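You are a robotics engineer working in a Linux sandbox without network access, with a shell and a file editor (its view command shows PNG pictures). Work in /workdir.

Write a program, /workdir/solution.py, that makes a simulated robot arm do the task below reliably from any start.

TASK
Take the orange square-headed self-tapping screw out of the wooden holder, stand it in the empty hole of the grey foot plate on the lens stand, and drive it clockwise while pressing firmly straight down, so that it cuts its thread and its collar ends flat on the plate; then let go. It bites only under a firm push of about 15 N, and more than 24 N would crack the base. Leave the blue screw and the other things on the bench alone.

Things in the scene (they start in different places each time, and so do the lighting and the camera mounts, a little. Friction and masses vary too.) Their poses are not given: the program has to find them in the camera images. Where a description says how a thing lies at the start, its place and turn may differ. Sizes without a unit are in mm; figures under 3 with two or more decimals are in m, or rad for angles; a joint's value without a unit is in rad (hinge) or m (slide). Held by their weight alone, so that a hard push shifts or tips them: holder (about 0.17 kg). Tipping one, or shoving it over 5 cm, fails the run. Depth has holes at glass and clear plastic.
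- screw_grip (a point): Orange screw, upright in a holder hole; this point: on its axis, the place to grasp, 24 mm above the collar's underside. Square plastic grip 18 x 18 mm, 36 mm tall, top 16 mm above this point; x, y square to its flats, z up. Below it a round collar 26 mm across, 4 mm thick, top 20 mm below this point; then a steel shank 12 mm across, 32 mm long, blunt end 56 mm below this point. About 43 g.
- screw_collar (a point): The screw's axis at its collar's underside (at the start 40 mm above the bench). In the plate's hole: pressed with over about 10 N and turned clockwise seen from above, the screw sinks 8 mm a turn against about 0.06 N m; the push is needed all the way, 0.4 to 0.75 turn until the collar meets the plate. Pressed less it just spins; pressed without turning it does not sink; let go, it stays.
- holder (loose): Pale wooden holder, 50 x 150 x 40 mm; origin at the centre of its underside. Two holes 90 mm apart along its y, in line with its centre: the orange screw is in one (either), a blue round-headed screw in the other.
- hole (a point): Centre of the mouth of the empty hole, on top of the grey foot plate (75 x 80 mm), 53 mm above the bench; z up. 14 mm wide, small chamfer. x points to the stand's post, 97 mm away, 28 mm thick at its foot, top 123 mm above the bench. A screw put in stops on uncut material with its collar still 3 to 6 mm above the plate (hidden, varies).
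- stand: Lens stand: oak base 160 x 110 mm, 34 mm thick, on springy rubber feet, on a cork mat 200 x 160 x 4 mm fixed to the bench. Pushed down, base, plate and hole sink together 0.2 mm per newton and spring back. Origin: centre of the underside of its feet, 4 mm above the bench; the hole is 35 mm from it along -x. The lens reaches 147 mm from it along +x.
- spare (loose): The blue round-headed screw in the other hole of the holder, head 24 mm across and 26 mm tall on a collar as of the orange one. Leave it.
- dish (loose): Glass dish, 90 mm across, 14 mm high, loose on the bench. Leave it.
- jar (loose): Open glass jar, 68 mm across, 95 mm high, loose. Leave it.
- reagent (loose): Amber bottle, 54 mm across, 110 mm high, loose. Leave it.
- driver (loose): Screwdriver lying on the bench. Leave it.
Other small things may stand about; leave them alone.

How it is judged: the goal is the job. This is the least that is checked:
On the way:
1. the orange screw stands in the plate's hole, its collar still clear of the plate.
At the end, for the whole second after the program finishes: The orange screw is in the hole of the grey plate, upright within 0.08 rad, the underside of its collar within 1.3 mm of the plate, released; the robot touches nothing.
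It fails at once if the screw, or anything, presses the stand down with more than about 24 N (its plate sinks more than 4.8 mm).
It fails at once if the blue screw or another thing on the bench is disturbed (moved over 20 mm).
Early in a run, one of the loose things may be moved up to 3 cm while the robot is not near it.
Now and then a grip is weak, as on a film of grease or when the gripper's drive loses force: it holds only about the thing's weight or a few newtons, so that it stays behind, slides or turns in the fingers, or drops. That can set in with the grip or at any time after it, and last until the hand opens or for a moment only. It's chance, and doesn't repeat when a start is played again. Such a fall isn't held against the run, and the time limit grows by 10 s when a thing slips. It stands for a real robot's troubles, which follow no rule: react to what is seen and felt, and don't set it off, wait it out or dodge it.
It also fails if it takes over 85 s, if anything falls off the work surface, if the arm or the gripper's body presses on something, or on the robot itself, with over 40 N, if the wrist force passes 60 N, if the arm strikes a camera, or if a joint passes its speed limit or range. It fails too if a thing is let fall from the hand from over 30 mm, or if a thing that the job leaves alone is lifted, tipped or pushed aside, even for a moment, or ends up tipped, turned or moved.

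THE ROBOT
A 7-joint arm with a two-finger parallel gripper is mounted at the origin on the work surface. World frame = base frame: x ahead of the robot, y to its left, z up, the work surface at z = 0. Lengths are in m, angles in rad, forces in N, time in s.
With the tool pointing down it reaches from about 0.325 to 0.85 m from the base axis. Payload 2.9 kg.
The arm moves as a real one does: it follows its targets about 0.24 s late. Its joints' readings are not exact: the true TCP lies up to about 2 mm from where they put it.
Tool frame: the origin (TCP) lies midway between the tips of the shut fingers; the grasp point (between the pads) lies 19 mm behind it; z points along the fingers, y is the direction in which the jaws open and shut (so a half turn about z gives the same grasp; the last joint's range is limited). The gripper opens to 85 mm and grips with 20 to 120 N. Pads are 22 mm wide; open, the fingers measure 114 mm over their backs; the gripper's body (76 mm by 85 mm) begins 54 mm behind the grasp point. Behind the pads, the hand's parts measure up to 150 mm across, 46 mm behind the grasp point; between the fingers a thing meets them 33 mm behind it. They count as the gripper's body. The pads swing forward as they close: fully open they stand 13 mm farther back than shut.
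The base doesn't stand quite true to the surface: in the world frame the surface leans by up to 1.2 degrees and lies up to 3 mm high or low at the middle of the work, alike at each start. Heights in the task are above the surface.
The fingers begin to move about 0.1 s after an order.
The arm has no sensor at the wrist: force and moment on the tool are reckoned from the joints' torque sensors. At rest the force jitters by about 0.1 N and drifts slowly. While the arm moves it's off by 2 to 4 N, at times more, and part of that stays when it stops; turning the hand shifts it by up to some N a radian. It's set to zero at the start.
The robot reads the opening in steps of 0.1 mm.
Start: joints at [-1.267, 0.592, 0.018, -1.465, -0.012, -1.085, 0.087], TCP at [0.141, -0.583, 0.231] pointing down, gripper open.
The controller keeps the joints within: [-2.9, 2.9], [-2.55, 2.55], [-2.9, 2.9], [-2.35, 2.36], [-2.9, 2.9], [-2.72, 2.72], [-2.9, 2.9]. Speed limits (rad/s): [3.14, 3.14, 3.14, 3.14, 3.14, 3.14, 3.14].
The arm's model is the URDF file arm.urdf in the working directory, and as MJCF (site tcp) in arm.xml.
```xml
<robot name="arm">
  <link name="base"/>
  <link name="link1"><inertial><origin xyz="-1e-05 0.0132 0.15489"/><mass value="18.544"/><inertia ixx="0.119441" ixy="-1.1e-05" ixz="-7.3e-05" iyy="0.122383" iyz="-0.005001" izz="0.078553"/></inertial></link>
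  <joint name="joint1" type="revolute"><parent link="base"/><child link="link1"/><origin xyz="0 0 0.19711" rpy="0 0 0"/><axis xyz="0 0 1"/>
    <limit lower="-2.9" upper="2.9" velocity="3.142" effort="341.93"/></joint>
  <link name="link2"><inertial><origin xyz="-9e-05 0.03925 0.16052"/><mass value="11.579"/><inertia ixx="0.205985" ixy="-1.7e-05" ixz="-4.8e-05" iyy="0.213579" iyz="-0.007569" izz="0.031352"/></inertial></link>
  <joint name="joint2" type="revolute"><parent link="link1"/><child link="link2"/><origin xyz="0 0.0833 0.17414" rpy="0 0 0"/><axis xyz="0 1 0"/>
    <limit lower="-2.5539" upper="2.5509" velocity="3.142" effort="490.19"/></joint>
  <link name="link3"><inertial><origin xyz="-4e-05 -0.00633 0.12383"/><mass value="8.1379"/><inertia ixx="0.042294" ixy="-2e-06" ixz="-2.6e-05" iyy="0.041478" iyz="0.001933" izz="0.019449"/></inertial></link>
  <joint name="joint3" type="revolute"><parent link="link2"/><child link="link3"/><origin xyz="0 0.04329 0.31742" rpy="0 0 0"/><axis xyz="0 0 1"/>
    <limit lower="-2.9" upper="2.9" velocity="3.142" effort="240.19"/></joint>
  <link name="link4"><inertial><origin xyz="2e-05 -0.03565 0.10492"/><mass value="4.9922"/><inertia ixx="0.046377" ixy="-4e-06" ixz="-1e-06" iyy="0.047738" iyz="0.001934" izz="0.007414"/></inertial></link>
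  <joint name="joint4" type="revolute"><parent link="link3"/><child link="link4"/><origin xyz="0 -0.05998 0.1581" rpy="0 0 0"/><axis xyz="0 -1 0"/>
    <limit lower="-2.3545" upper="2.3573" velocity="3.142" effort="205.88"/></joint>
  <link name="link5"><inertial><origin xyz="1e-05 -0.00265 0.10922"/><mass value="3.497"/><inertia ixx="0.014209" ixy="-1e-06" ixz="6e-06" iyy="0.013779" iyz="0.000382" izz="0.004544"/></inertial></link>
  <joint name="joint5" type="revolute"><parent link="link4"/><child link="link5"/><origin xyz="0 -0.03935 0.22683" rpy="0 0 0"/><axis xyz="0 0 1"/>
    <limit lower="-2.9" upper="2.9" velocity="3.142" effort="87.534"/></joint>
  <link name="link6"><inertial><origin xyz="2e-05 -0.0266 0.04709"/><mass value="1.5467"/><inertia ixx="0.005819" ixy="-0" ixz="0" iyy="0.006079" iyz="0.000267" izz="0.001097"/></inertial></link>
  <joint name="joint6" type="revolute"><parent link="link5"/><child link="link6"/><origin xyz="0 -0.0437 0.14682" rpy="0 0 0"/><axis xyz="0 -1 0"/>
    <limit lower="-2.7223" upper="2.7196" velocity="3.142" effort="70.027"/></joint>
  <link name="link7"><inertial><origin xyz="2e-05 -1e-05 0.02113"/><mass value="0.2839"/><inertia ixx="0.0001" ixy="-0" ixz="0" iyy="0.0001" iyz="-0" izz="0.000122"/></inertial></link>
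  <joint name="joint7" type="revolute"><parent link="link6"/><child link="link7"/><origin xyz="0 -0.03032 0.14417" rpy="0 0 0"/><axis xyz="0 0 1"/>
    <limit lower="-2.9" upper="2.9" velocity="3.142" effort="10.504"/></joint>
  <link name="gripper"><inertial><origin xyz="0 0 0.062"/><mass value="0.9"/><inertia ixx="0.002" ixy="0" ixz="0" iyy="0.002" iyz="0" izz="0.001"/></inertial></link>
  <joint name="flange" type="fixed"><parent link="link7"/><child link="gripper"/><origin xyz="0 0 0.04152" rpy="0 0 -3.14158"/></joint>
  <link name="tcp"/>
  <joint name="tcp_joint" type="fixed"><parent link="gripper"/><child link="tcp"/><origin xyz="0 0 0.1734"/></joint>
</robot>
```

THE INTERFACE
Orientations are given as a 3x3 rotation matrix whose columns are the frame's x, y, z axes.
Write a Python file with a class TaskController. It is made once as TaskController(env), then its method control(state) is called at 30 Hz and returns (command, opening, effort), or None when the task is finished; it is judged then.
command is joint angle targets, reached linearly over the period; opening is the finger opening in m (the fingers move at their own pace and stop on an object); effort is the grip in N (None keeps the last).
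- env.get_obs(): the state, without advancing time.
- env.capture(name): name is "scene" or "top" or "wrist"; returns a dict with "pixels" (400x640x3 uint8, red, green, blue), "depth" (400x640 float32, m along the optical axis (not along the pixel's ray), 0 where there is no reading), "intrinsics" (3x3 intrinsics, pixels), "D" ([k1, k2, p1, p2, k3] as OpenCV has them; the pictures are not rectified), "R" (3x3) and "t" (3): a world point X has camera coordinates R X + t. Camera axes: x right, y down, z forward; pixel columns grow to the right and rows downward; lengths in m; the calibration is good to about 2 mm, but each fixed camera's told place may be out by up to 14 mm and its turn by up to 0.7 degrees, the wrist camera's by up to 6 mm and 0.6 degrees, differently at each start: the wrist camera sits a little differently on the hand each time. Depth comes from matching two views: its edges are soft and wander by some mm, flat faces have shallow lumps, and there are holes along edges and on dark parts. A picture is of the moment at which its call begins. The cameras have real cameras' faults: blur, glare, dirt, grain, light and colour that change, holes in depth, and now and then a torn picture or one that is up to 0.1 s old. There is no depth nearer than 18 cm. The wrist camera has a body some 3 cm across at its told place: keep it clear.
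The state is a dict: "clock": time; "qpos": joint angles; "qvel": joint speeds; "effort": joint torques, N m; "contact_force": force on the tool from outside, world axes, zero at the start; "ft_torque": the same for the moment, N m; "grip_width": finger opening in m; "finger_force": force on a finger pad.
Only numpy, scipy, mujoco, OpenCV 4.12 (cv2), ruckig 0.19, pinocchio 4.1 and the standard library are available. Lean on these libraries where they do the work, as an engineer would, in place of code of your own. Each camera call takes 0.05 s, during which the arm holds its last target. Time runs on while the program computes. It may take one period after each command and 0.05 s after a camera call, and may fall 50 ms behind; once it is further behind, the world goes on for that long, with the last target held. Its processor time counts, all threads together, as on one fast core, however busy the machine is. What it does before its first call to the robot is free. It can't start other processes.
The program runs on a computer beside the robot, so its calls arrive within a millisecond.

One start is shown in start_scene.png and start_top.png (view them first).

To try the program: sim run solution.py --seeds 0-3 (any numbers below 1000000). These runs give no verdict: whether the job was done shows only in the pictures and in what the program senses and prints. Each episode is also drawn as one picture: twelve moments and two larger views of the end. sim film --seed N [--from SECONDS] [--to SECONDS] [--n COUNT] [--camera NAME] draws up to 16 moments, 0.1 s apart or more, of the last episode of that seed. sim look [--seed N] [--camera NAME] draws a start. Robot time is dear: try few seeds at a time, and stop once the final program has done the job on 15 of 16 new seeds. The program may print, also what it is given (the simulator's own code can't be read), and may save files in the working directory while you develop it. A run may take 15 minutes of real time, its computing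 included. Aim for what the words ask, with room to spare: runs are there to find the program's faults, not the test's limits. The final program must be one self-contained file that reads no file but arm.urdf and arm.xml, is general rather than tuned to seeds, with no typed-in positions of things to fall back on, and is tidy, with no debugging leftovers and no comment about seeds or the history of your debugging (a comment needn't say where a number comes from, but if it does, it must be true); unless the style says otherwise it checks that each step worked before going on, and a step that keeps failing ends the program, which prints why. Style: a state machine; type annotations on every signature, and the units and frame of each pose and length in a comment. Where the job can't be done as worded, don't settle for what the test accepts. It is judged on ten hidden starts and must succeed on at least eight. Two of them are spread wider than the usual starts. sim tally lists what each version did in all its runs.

View /workdir/start_scene.png

View /workdir/start_top.png

```bash
cd /workdir; ls -la; cat arm.xml; sim --help; nproc; python3 --version
```

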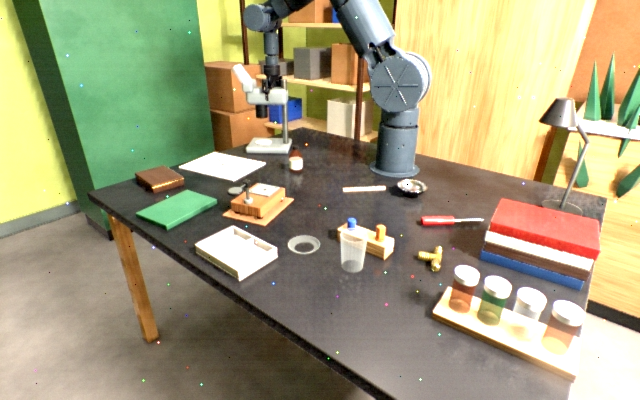

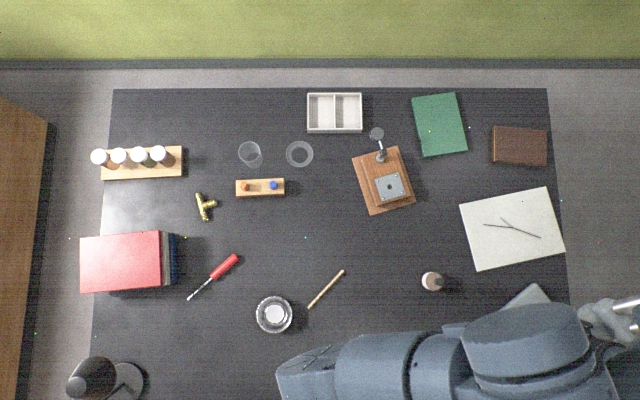

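```text
total 840
drwxr-xr-x  3 agent agent   4096 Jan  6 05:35 .
drwxr-xr-x 23 root  root    4096 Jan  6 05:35 ..
-rw-r--r--  1 agent agent   3506 Jan  1  1970 arm.urdf
-rw-r--r--  1 agent agent   2439 Jan  1  1970 arm.xml
drwxr-xr-x  2 agent agent   4096 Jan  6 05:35 pics
-rw-r--r--  1 agent agent 370199 Jan  1  1970 start_scene.png
-rw-r--r--  1 agent agent 464479 Jan  1  1970 start_top.png
<mujoco model="arm">
  <compiler angle="radian" eulerseq="XYZ"/>
  <worldbody>
    <body name="link1" pos="0 0 0.19711" euler="0 0 0">
      <joint name="joint1" axis="0 0 1" range="-2.9 2.9" armature="8.77"/>
      <inertial pos="-1e-05 0.0132 0.15489" mass="18.544" fullinertia="0.119441 0.122383 0.078553 -1.1e-05 -7.3e-05 -0.005001"/>
      <body name="link2" pos="0 0.0833 0.17414" euler="0 0 0">
        <joint name="joint2" axis="0 1 0" range="-2.5539 2.5509" armature="25.7"/>
        <inertial pos="-9e-05 0.03925 0.16052" mass="11.579" fullinertia="0.205985 0.213579 0.031352 -1.7e-05 -4.8e-05 -0.007569"/>
        <body name="link3" pos="0 0.04329 0.31742" euler="0 0 0">
          <joint name="joint3" axis="0 0 1" range="-2.9 2.9" armature="4.81"/>
          <inertial pos="-4e-05 -0.00633 0.12383" mass="8.1379" fullinertia="0.042294 0.041478 0.019449 -2e-06 -2.6e-05 0.001933"/>
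          <body name="link4" pos="0 -0.05998 0.1581" euler="0 0 0">
            <joint name="joint4" axis="0 -1 0" range="-2.3545 2.3573" armature="4.63"/>
            <inertial pos="2e-05 -0.03565 0.10492" mass="4.9922" fullinertia="0.046377 0.047738 0.007414 -4e-06 -1e-06 0.001934"/>
            <body name="link5" pos="0 -0.03935 0.22683" euler="0 0 0">
              <joint name="joint5" axis="0 0 1" range="-2.9 2.9" armature="0.949"/>
              <inertial pos="1e-05 -0.00265 0.10922" mass="3.497" fullinertia="0.014209 0.013779 0.004544 -1e-06 6e-06 0.000382"/>
              <body name="link6" pos="0 -0.0437 0.14682" euler="0 0 0">
                <joint name="joint6" axis="0 -1 0" range="-2.7223 2.7196" armature="0.903"/>
                <inertial pos="2e-05 -0.0266 0.04709" mass="1.5467" fullinertia="0.005819 0.006079 0.001097 -0 0 0.000267"/>
                <body name="link7" pos="0 -0.03032 0.14417" euler="0 0 0">
                  <joint name="joint7" axis="0 0 1" range="-2.9 2.9" armature="0.0408"/>
                  <inertial pos="2e-05 -1e-05 0.02113" mass="0.2839" fullinertia="0.0001 0.0001 0.000122 -0 0 -0"/>
                  <body name="gripper" pos="0 0 0.04152" euler="0 0 -3.14158">
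                    <inertial pos="0 0 0.062" mass="0.9" diaginertia="0.002 0.002 0.001"/>
                    <site name="tcp" pos="0 0 0.1734"/>
                  </body>
                </body>
              </body>
            </body>
          </body>
        </body>
      </body>
    </body>
  </worldbody>
</mujoco>usage: sim [-h] {run,look,film,tally} ...

positional arguments:
  {run,look,film,tally}

options:
  -h, --help            show this help message and exit
4
Python 3.13.15
```

```bash
cd /workdir; sim run --help; sim look --help; sim film --help; for s in 1 2 3 4 5 6; do sim look --seed $s --camera top; done; sim look --seed 1 --camera wrist; ls pics; sim tally
```

```text
usage: sim run [-h] [--seeds SEEDS] [--film] program

positional arguments:
  program

options:
  -h, --help     show this help message and exit
  --seeds SEEDS
  --film
usage: sim look [-h] [--seed SEED] [--camera CAMERA]

options:
  -h, --help       show this help message and exit
  --seed SEED
  --camera CAMERA
usage: sim film [-h] [--seed SEED] [--from START] [--to STOP] [--n N]
                [--camera CAMERA]

options:
  -h, --help       show this help message and exit
  --seed SEED
  --from START
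  --to STOP
  --n N
  --camera CAMERA
picture: /workdir/pics/look_1.png
picture: /workdir/pics/look_2.png
picture: /workdir/pics/look_3.png
picture: /workdir/pics/look_4.png
picture: /workdir/pics/look_5.png
picture: /workdir/pics/look_6.png
picture: /workdir/pics/look_7.png
look_1.png
look_2.png
look_3.png
look_4.png
look_5.png
look_6.png
look_7.png
no runs yet
```

```bash
cd /workdir; python3 -c "
import cv2,numpy as np
im=[cv2.imread(f'pics/look_{i}.png') for i in range(1,7)]
print(im[0].shape)
cv2.imwrite('/tmp/m.png',np.vstack([np.hstack(im[i:i+2]) for i in (0,2,4)]))"
```

View /tmp/m.png

View /workdir/pics/look_7.png

```text
(400, 640, 3)
```

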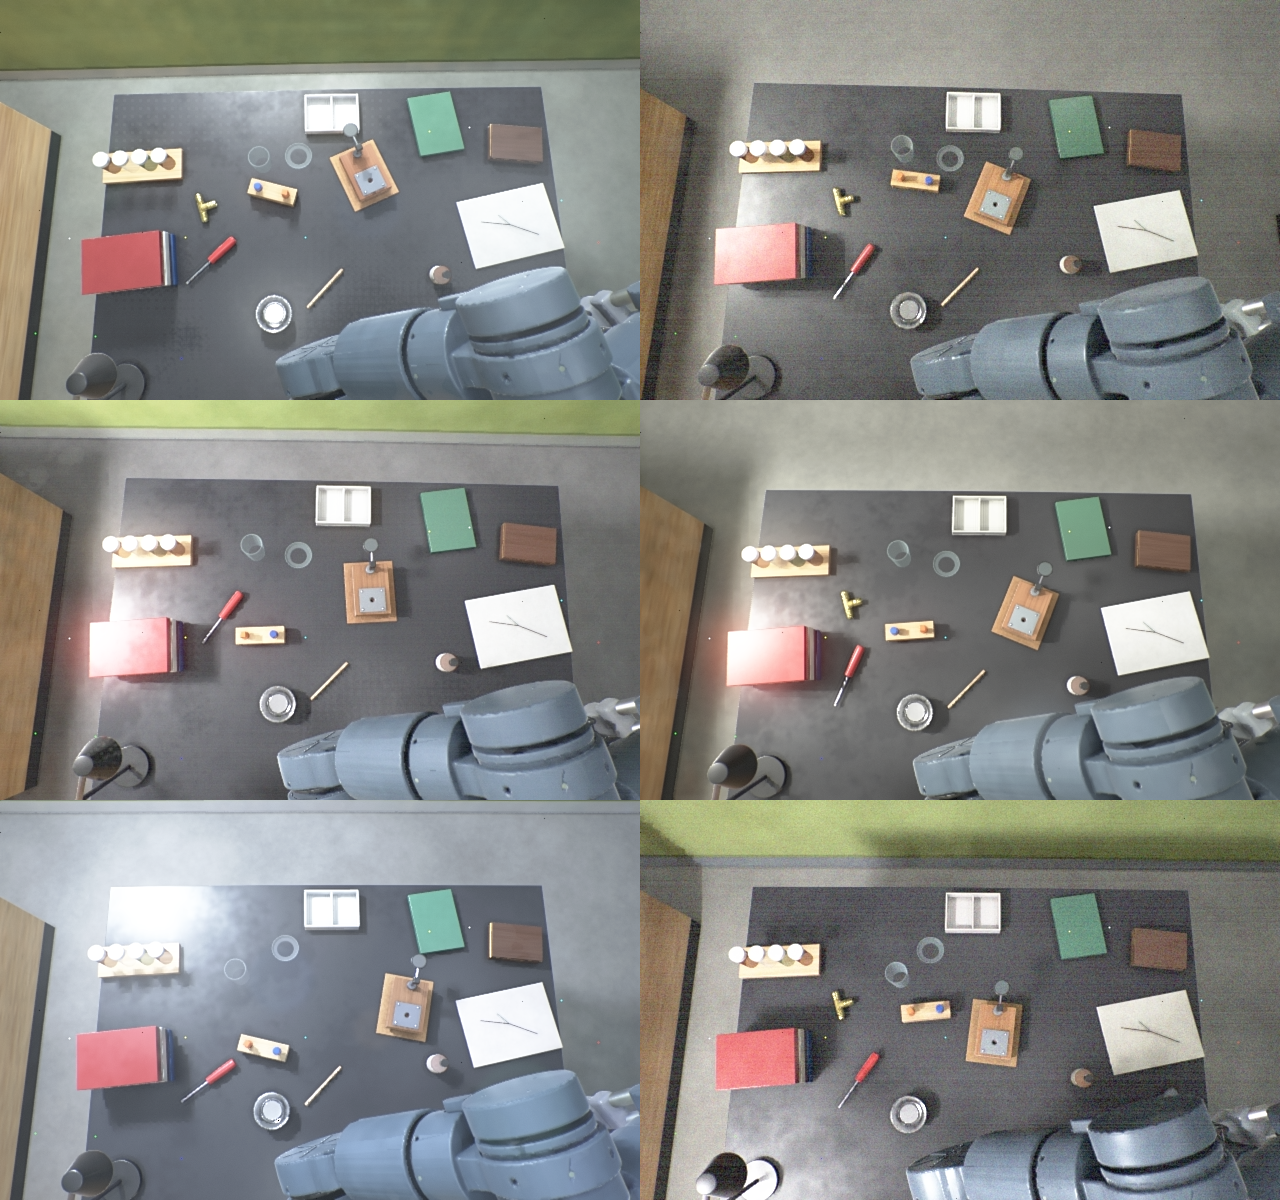

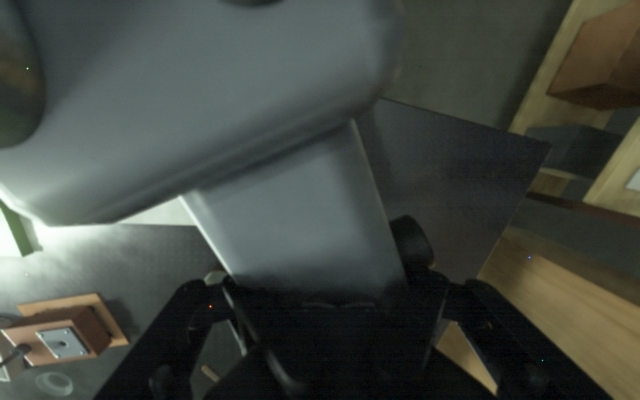

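```bash
cd /workdir; mkdir -p dev data; cat > dev/p0.py <<'E'
import numpy as np, pickle, time, os
class TaskController:
    def __init__(s, env):
        s.env=env; s.n=0
    def control(s, st):
        d={k:s.env.capture(k) for k in ('top','scene','wrist')}
        d['st']=st
        n=len([f for f in os.listdir('data') if f.startswith('p0_')])
        pickle.dump(d,open(f'data/p0_{n}.pkl','wb'))
        print(st)
        return None
E
sim run dev/p0.py --seeds 1-2; ls data
```

```text
seed 1: ran (1.45 s)
  peaks (forces smoothed over 0.04 s; joint_speed as a share of its limit): {'wrist_N': 0.15, 'joint_speed': 0.0}
  printed:
    {'clock': 0.0, 'qpos': array([-1.26736203,  0.59201605,  0.02001505, -1.47121921, -0.01051458,
           -1.08483727,  0.08719868]), 'qvel': array([-0.00716481, -0.00123169, -0.00144893,  0.00175179,  0.00033738,
            0.00189797,  0.00118877]), 'effort': array([-1.72179124e-01, -1.27854793e+02, -7.41708939e+00,  2.23791454e+01,
           -1.75007868e+00, -1.50136169e-01,  1.84801172e-02]), 'contact_force': array([0., 0., 0.]), 'ft_torque': array([ 0.00458897, -0.01049934,  0.00310634]), 'finger_force': 0.0, 'grip_width': 0.085347}
seed 2: ran (1.45 s)
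  peaks (forces smoothed over 0.04 s; joint_speed as a share of its limit): {'wrist_N': 0.15, 'joint_speed': 0.0}
  printed:
    {'clock': 0.0, 'qpos': array([-1.26735757,  0.59201617,  0.02001718, -1.47121622, -0.01051819,
           -1.08483461,  0.08720089]), 'qvel': array([-3.90535927e-03, -3.51284847e-04, -2.50900508e-03, -1.76580935e-03,
            6.49829068e-05,  7.72061645e-04,  5.06681333e-04]), 'effort': array([-1.75291130e-01, -1.27873532e+02, -7.44760230e+00,  2.23546200e+01,
           -1.76267164e+00, -1.56591652e-01, -3.28306159e-03]), 'contact_force': array([0., 0., 0.]), 'ft_torque': array([ 0.00115572,  0.00602944, -0.00328386]), 'finger_force': 0.0, 'grip_width': 0.085347}
2 run
p0_0.pkl
p0_1.pkl
```

```bash
cd /workdir; cat > dev/kin.py <<'E'
import mujoco, numpy as np
np.set_printoptions(precision=4,suppress=True,linewidth=160)
m=mujoco.MjModel.from_xml_path('/workdir/arm.xml'); D=mujoco.MjData(m)
def fk(q):
    D.qpos[:]=q; mujoco.mj_kinematics(m,D); return D.site_xpos[0].copy(), D.site_xmat[0].reshape(3,3).copy()
E
cat > dev/a0.py <<'E'
from kin import *
import pickle,cv2
for i in (0,1):
    d=pickle.load(open(f'../data/p0_{i}.pkl','rb'))
    p,R=fk(d['st']['qpos']);print(p,R)
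    ims=[]
    for k in ('top','scene','wrist'):
        c=d[k];print(k,c.keys(),c['intrinsics'].ravel(),c['D'],'pos',-c['R'].T@c['t']);print(c['R'])
        if k=='wrist': print('in tool',R.T@(-c['R'].T@c['t']-p));print(R.T@c['R'].T)
        v,u=np.mgrid[:400,:640]
        n=cv2.undistortPoints(np.stack([u,v],-1).reshape(-1,1,2).astype(float),c['intrinsics'],np.array(c['D'])).reshape(400,640,2)
        X=(np.dstack([n,np.ones((400,640))])*c['depth'][...,None]-c['t'])@c['R']
        z=cv2.applyColorMap(np.clip((X[...,2]+.02)/(.14 if k=='top' else .4)*255,0,255).astype('u1'),cv2.COLORMAP_TURBO); z[c['depth']==0]=0
        ims.append(np.hstack([c['pixels'][...,::-1],z]))
    cv2.imwrite(f'/tmp/a{i}.png',np.vstack(ims))
E
cd dev; python3 a0.py
```

View /tmp/a1.png

```text
[ 0.1411 -0.5798  0.2289] [[ 0.2356 -0.9719 -0.0002]
 [-0.9718 -0.2356  0.0066]
 [-0.0065 -0.0013 -1.    ]]
top dict_keys(['pixels', 'depth', 'intrinsics', 'D', 'R', 't']) [391.97   0.   324.31   0.   391.51 203.04   0.     0.     1.  ] [-0.0529  0.0582  0.0001  0.0002 -0.0191] pos [0.2966 0.0601 1.2599]
[[ 0.0127 -0.9992  0.0375]
 [-0.9798 -0.0199 -0.199 ]
 [ 0.1996 -0.0342 -0.9793]]
scene dict_keys(['pixels', 'depth', 'intrinsics', 'D', 'R', 't']) [361.6333   0.     319.85     0.     361.2167 198.5417   0.       0.       1.    ] [-0.0539  0.0591 -0.0008  0.0007 -0.0192] pos [1.314  0.6674 0.5728]
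[[-0.621   0.7831 -0.0344]
 [ 0.3799  0.2623 -0.887 ]
 [-0.6856 -0.5639 -0.4604]]
wrist dict_keys(['pixels', 'depth', 'intrinsics', 'D', 'R', 't']) [196.28     0.     316.0267   0.     196.0333 202.94     0.       0.       1.    ] [0. 0. 0. 0. 0.] pos [ 0.1721 -0.6489  0.3715]
[[-0.9721 -0.2344  0.0002]
 [-0.2237  0.9281  0.2977]
 [-0.07    0.2894 -0.9546]]
in tool [ 0.0735 -0.0141 -0.1431]
[[-0.0012 -0.9566 -0.2915]
 [ 1.     -0.0016  0.0011]
 [-0.0015 -0.2915  0.9566]]
[ 0.1411 -0.5798  0.2289] [[ 0.2356 -0.9719 -0.0002]
 [-0.9718 -0.2356  0.0066]
 [-0.0065 -0.0013 -1.    ]]
top dict_keys(['pixels', 'depth', 'intrinsics', 'D', 'R', 't']) [391.97   0.   324.31   0.   391.51 203.04   0.     0.     1.  ] [-0.0529  0.0582  0.0001  0.0002 -0.0191] pos [0.2784 0.0468 1.2456]
[[-0.0195 -0.9998  0.0023]
 [-0.9795  0.0186 -0.2007]
 [ 0.2006 -0.0062 -0.9797]]
scene dict_keys(['pixels', 'depth', 'intrinsics', 'D', 'R', 't']) [361.6333   0.     319.85     0.     361.2167 198.5417   0.       0.       1.    ] [-0.0539  0.0591 -0.0008  0.0007 -0.0192] pos [1.3038 0.6354 0.5492]
[[-0.6044  0.7966 -0.0074]
 [ 0.3663  0.2697 -0.8906]
 [-0.7075 -0.541  -0.4548]]
wrist dict_keys(['pixels', 'depth', 'intrinsics', 'D', 'R', 't']) [196.28     0.     316.0267   0.     196.0333 202.94     0.       0.       1.    ] [0. 0. 0. 0. 0.] pos [ 0.1722 -0.6489  0.3715]
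[[-0.9721 -0.2344  0.0002]
 [-0.2237  0.9281  0.2977]
 [-0.07    0.2894 -0.9546]]
in tool [ 0.0735 -0.0142 -0.1431]
[[-0.0012 -0.9566 -0.2915]
 [ 1.     -0.0016  0.0011]
 [-0.0015 -0.2915  0.9566]]
```

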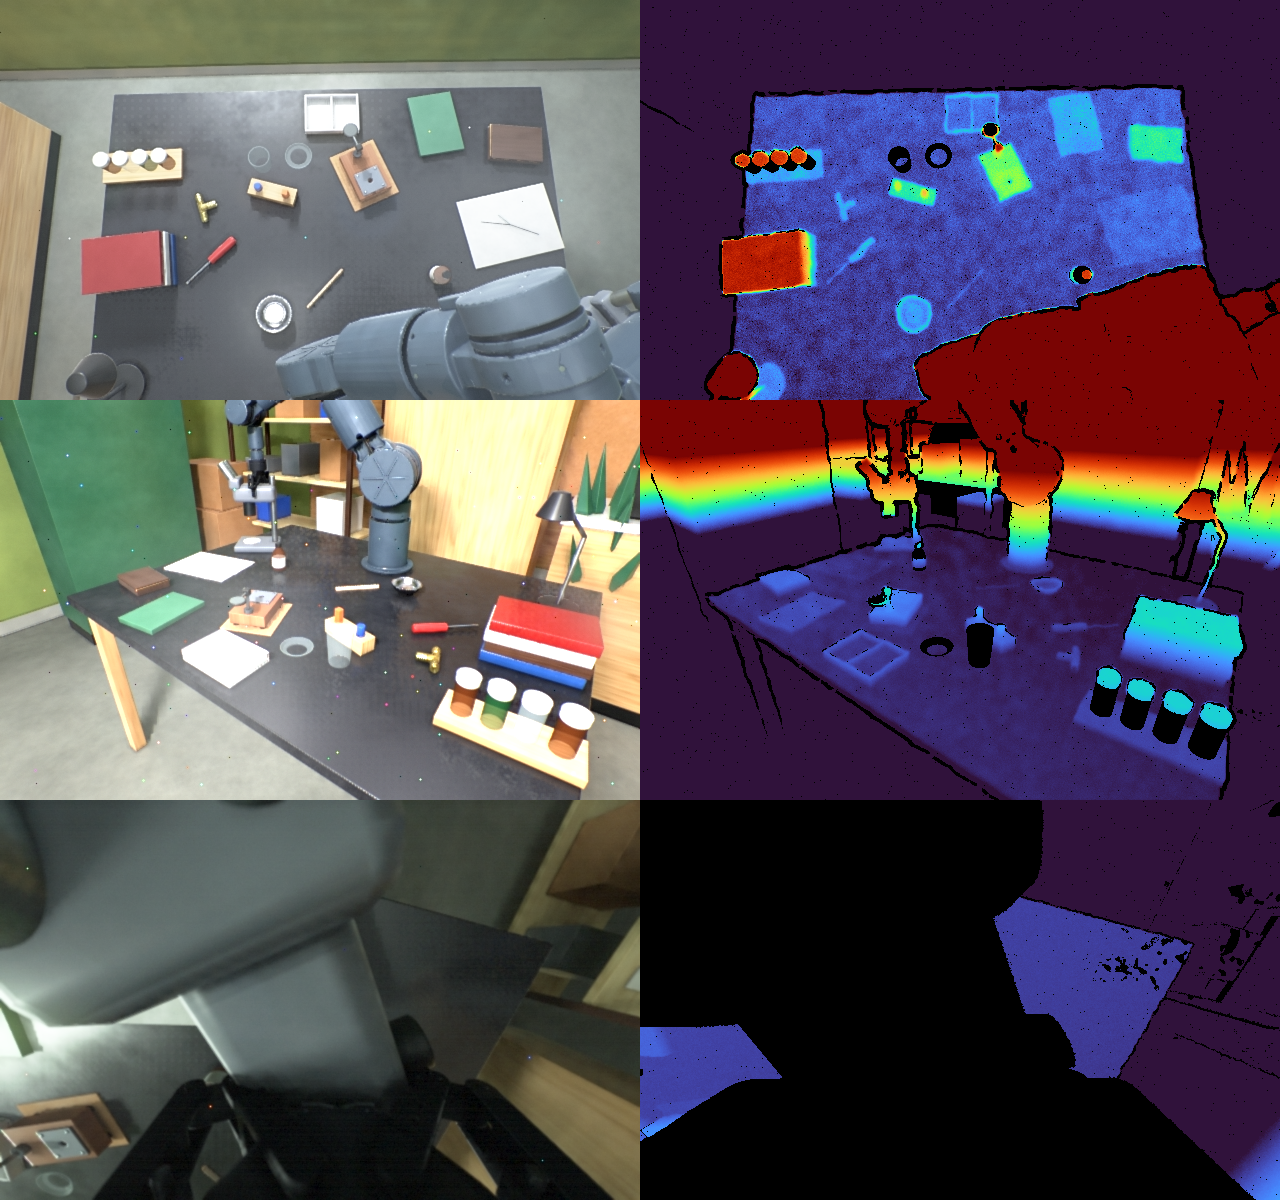

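```bash
cd /workdir; cat > dev/p1.py <<'E'
import numpy as np, pickle, time, os, cv2, mujoco
from scipy.spatial.transform import Rotation as Rot
m=mujoco.MjModel.from_xml_path('arm.xml'); D=mujoco.MjData(m)
def fk(q):
    D.qpos[:]=q; mujoco.mj_kinematics(m,D); return D.site_xpos[0].copy(), D.site_xmat[0].reshape(3,3).copy()
def ik(p,R,q):
    q=q.copy(); J=np.zeros((6,7)); fr=[0,1,3,4,5,6]
    for i in range(30):
        a,b=fk(q); e=np.r_[p-a,Rot.from_matrix(R@b.T).as_rotvec()]
        if abs(e).max()<1e-6: break
        mujoco.mj_comPos(m,D); mujoco.mj_jacSite(m,D,J[:3],J[3:],0)
        dq=np.linalg.solve(J[:,fr],e); q[fr]+=dq/max(1,abs(dq).max()/.4)
    return q
def down(y): return np.array([[np.cos(y),np.sin(y),0],[np.sin(y),-np.cos(y),0],[0,0,-1]])
def cloud(c):
    v,u=np.mgrid[:400,:640]
    n=cv2.undistortPoints(np.stack([u,v],-1).reshape(-1,1,2).astype(float),c['intrinsics'],np.array(c['D'])).reshape(400,640,2)
    return (np.dstack([n,np.ones((400,640))])*c['depth'][...,None]-c['t'])@c['R']
def coarse(c):
    X=cloud(c); ok=(c['depth']>0)&(X[...,0]>.25)&(X[...,0]<.85)&(abs(X[...,1])<.42)
    P=X[ok&(abs(X[...,2])<.03)][::7]; k=np.ones(len(P),bool)
    for i in range(4):
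        A=np.c_[P[:,:2],np.ones(len(P))]; w=np.linalg.lstsq(A[k],P[k,2],rcond=None)[0]; k=abs(A@w-P[:,2])<.006
    h=X[...,2]-X[...,:2]@w[:2]-w[2]
    n,l=cv2.connectedComponents((ok&(h>.03)&(h<.09)).astype('u1')); o={}
    for i in range(1,n):
        p=X[l==i][:,:2]
        if len(p)<300: continue
        ce,s,a=cv2.minAreaRect(p.astype('f4')); s=sorted(s); print(ce,s)
        if abs(s[0]-.05)<.02 and abs(s[1]-.15)<.025:o['holder']=np.array(ce)
        if abs(s[0]-.11)<.02 and abs(s[1]-.165)<.03:o['stand']=np.array(ce)
    return o
class TaskController:
    def __init__(s, env):
        s.env=env; s.g=s.run(); s.log=[]; s.pics=[]; s.w=.085
    def control(s, st):
        s.st=st
        try: next(s.g)
        except StopIteration:
            n=len([f for f in os.listdir('data') if f.startswith('p1_')])
            pickle.dump((s.log,s.pics),open(f'data/p1_{n}.pkl','wb')); return None
        s.log.append(dict(st,cmd=s.q.copy()))
        return s.q,s.w,40
    def mj(s,q,T):
        q0=s.q.copy(); n=int(T*30)
        for i in range(1,n+1):
            u=i/n; s.q=q0+(q-q0)*(10*u**3-15*u**4+6*u**5); yield
    def wait(s,T):
        for i in range(int(T*30)): yield
    def snap(s,tag,name='wrist'):
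        st=s.env.get_obs(); c=s.env.capture(name); s.pics.append(dict(c,st=st,tag=tag,name=name)); return c
    def pose(s,p,q7):
        q=s.q.copy(); q[0]=np.arctan2(p[1],p[0]); q[6]=0
        q=ik(np.array(p),down(q[0]),q); q[6]=q7; return q
    def run(s):
        s.q=s.st['qpos'].copy(); s.snap('top','scene'); o=coarse(s.snap('top','top')); print(o)
        yield from s.wait(.3)
        p,R=fk(s.q); yield from s.mj(ik(p+[0,0,.15],R,s.q),1)
        h=o['stand']-[.03,0]
        yield from s.mj(s.pose([*h,.25],0),2); yield from s.wait(.6); s.snap('stand_hi')
        for q7,T in((0,1),(2.6,1.9),(0.9,1.4),(-.9,1.4),(-2.6,1.4)):
            yield from s.mj(s.pose([*h,.145],q7),T); yield from s.wait(.7); s.snap('stand'); yield; s.snap('stand')
        yield from s.mj(s.pose([*h,.2],-2.6),.8)
        h=o['holder']
        yield from s.mj(s.pose([*h,.2],0),2); yield from s.wait(.6); s.snap('holder_hi')
        for q7,T in((0,1),(1.57,1.4)):
            yield from s.mj(s.pose([*h,.135],q7),T); yield from s.wait(.7); s.snap('holder'); yield; s.snap('holder')
        s.w=.018; yield from s.wait(1.2); s.snap('shut')
E
sim run dev/p1.py --seeds 2-3
```

```text
seed 2: ran (25.38 s)
  peaks (forces smoothed over 0.04 s; joint_speed as a share of its limit): {'wrist_N': 1.93, 'joint_speed': 0.78}
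  printed:
    (0.5728391408920288, -0.09194362908601761) [0.11192623525857925, 0.16716930270195007]
    (0.6170694231987, 0.1790962815284729) [0.05525191128253937, 0.14704345166683197]
    {'stand': array([ 0.57283914, -0.09194363]), 'holder': array([0.61706942, 0.17909628])}
seed 3: ran (25.38 s)
  peaks (forces smoothed over 0.04 s; joint_speed as a share of its limit): {'wrist_N': 1.94, 'joint_speed': 0.78}
  printed:
    (0.5640660524368286, -0.1106114462018013) [0.11570501327514648, 0.1680838167667389]
    (0.411019891500473, 0.2352883219718933) [0.05180540680885315, 0.14977702498435974]
    {'stand': array([ 0.56406605, -0.11061145]), 'holder': array([0.41101989, 0.23528832])}
seed 2 drawn, picture: /workdir/pics/film_4_2.png
seed 3 drawn, picture: /workdir/pics/film_4_3.png
2 run
```

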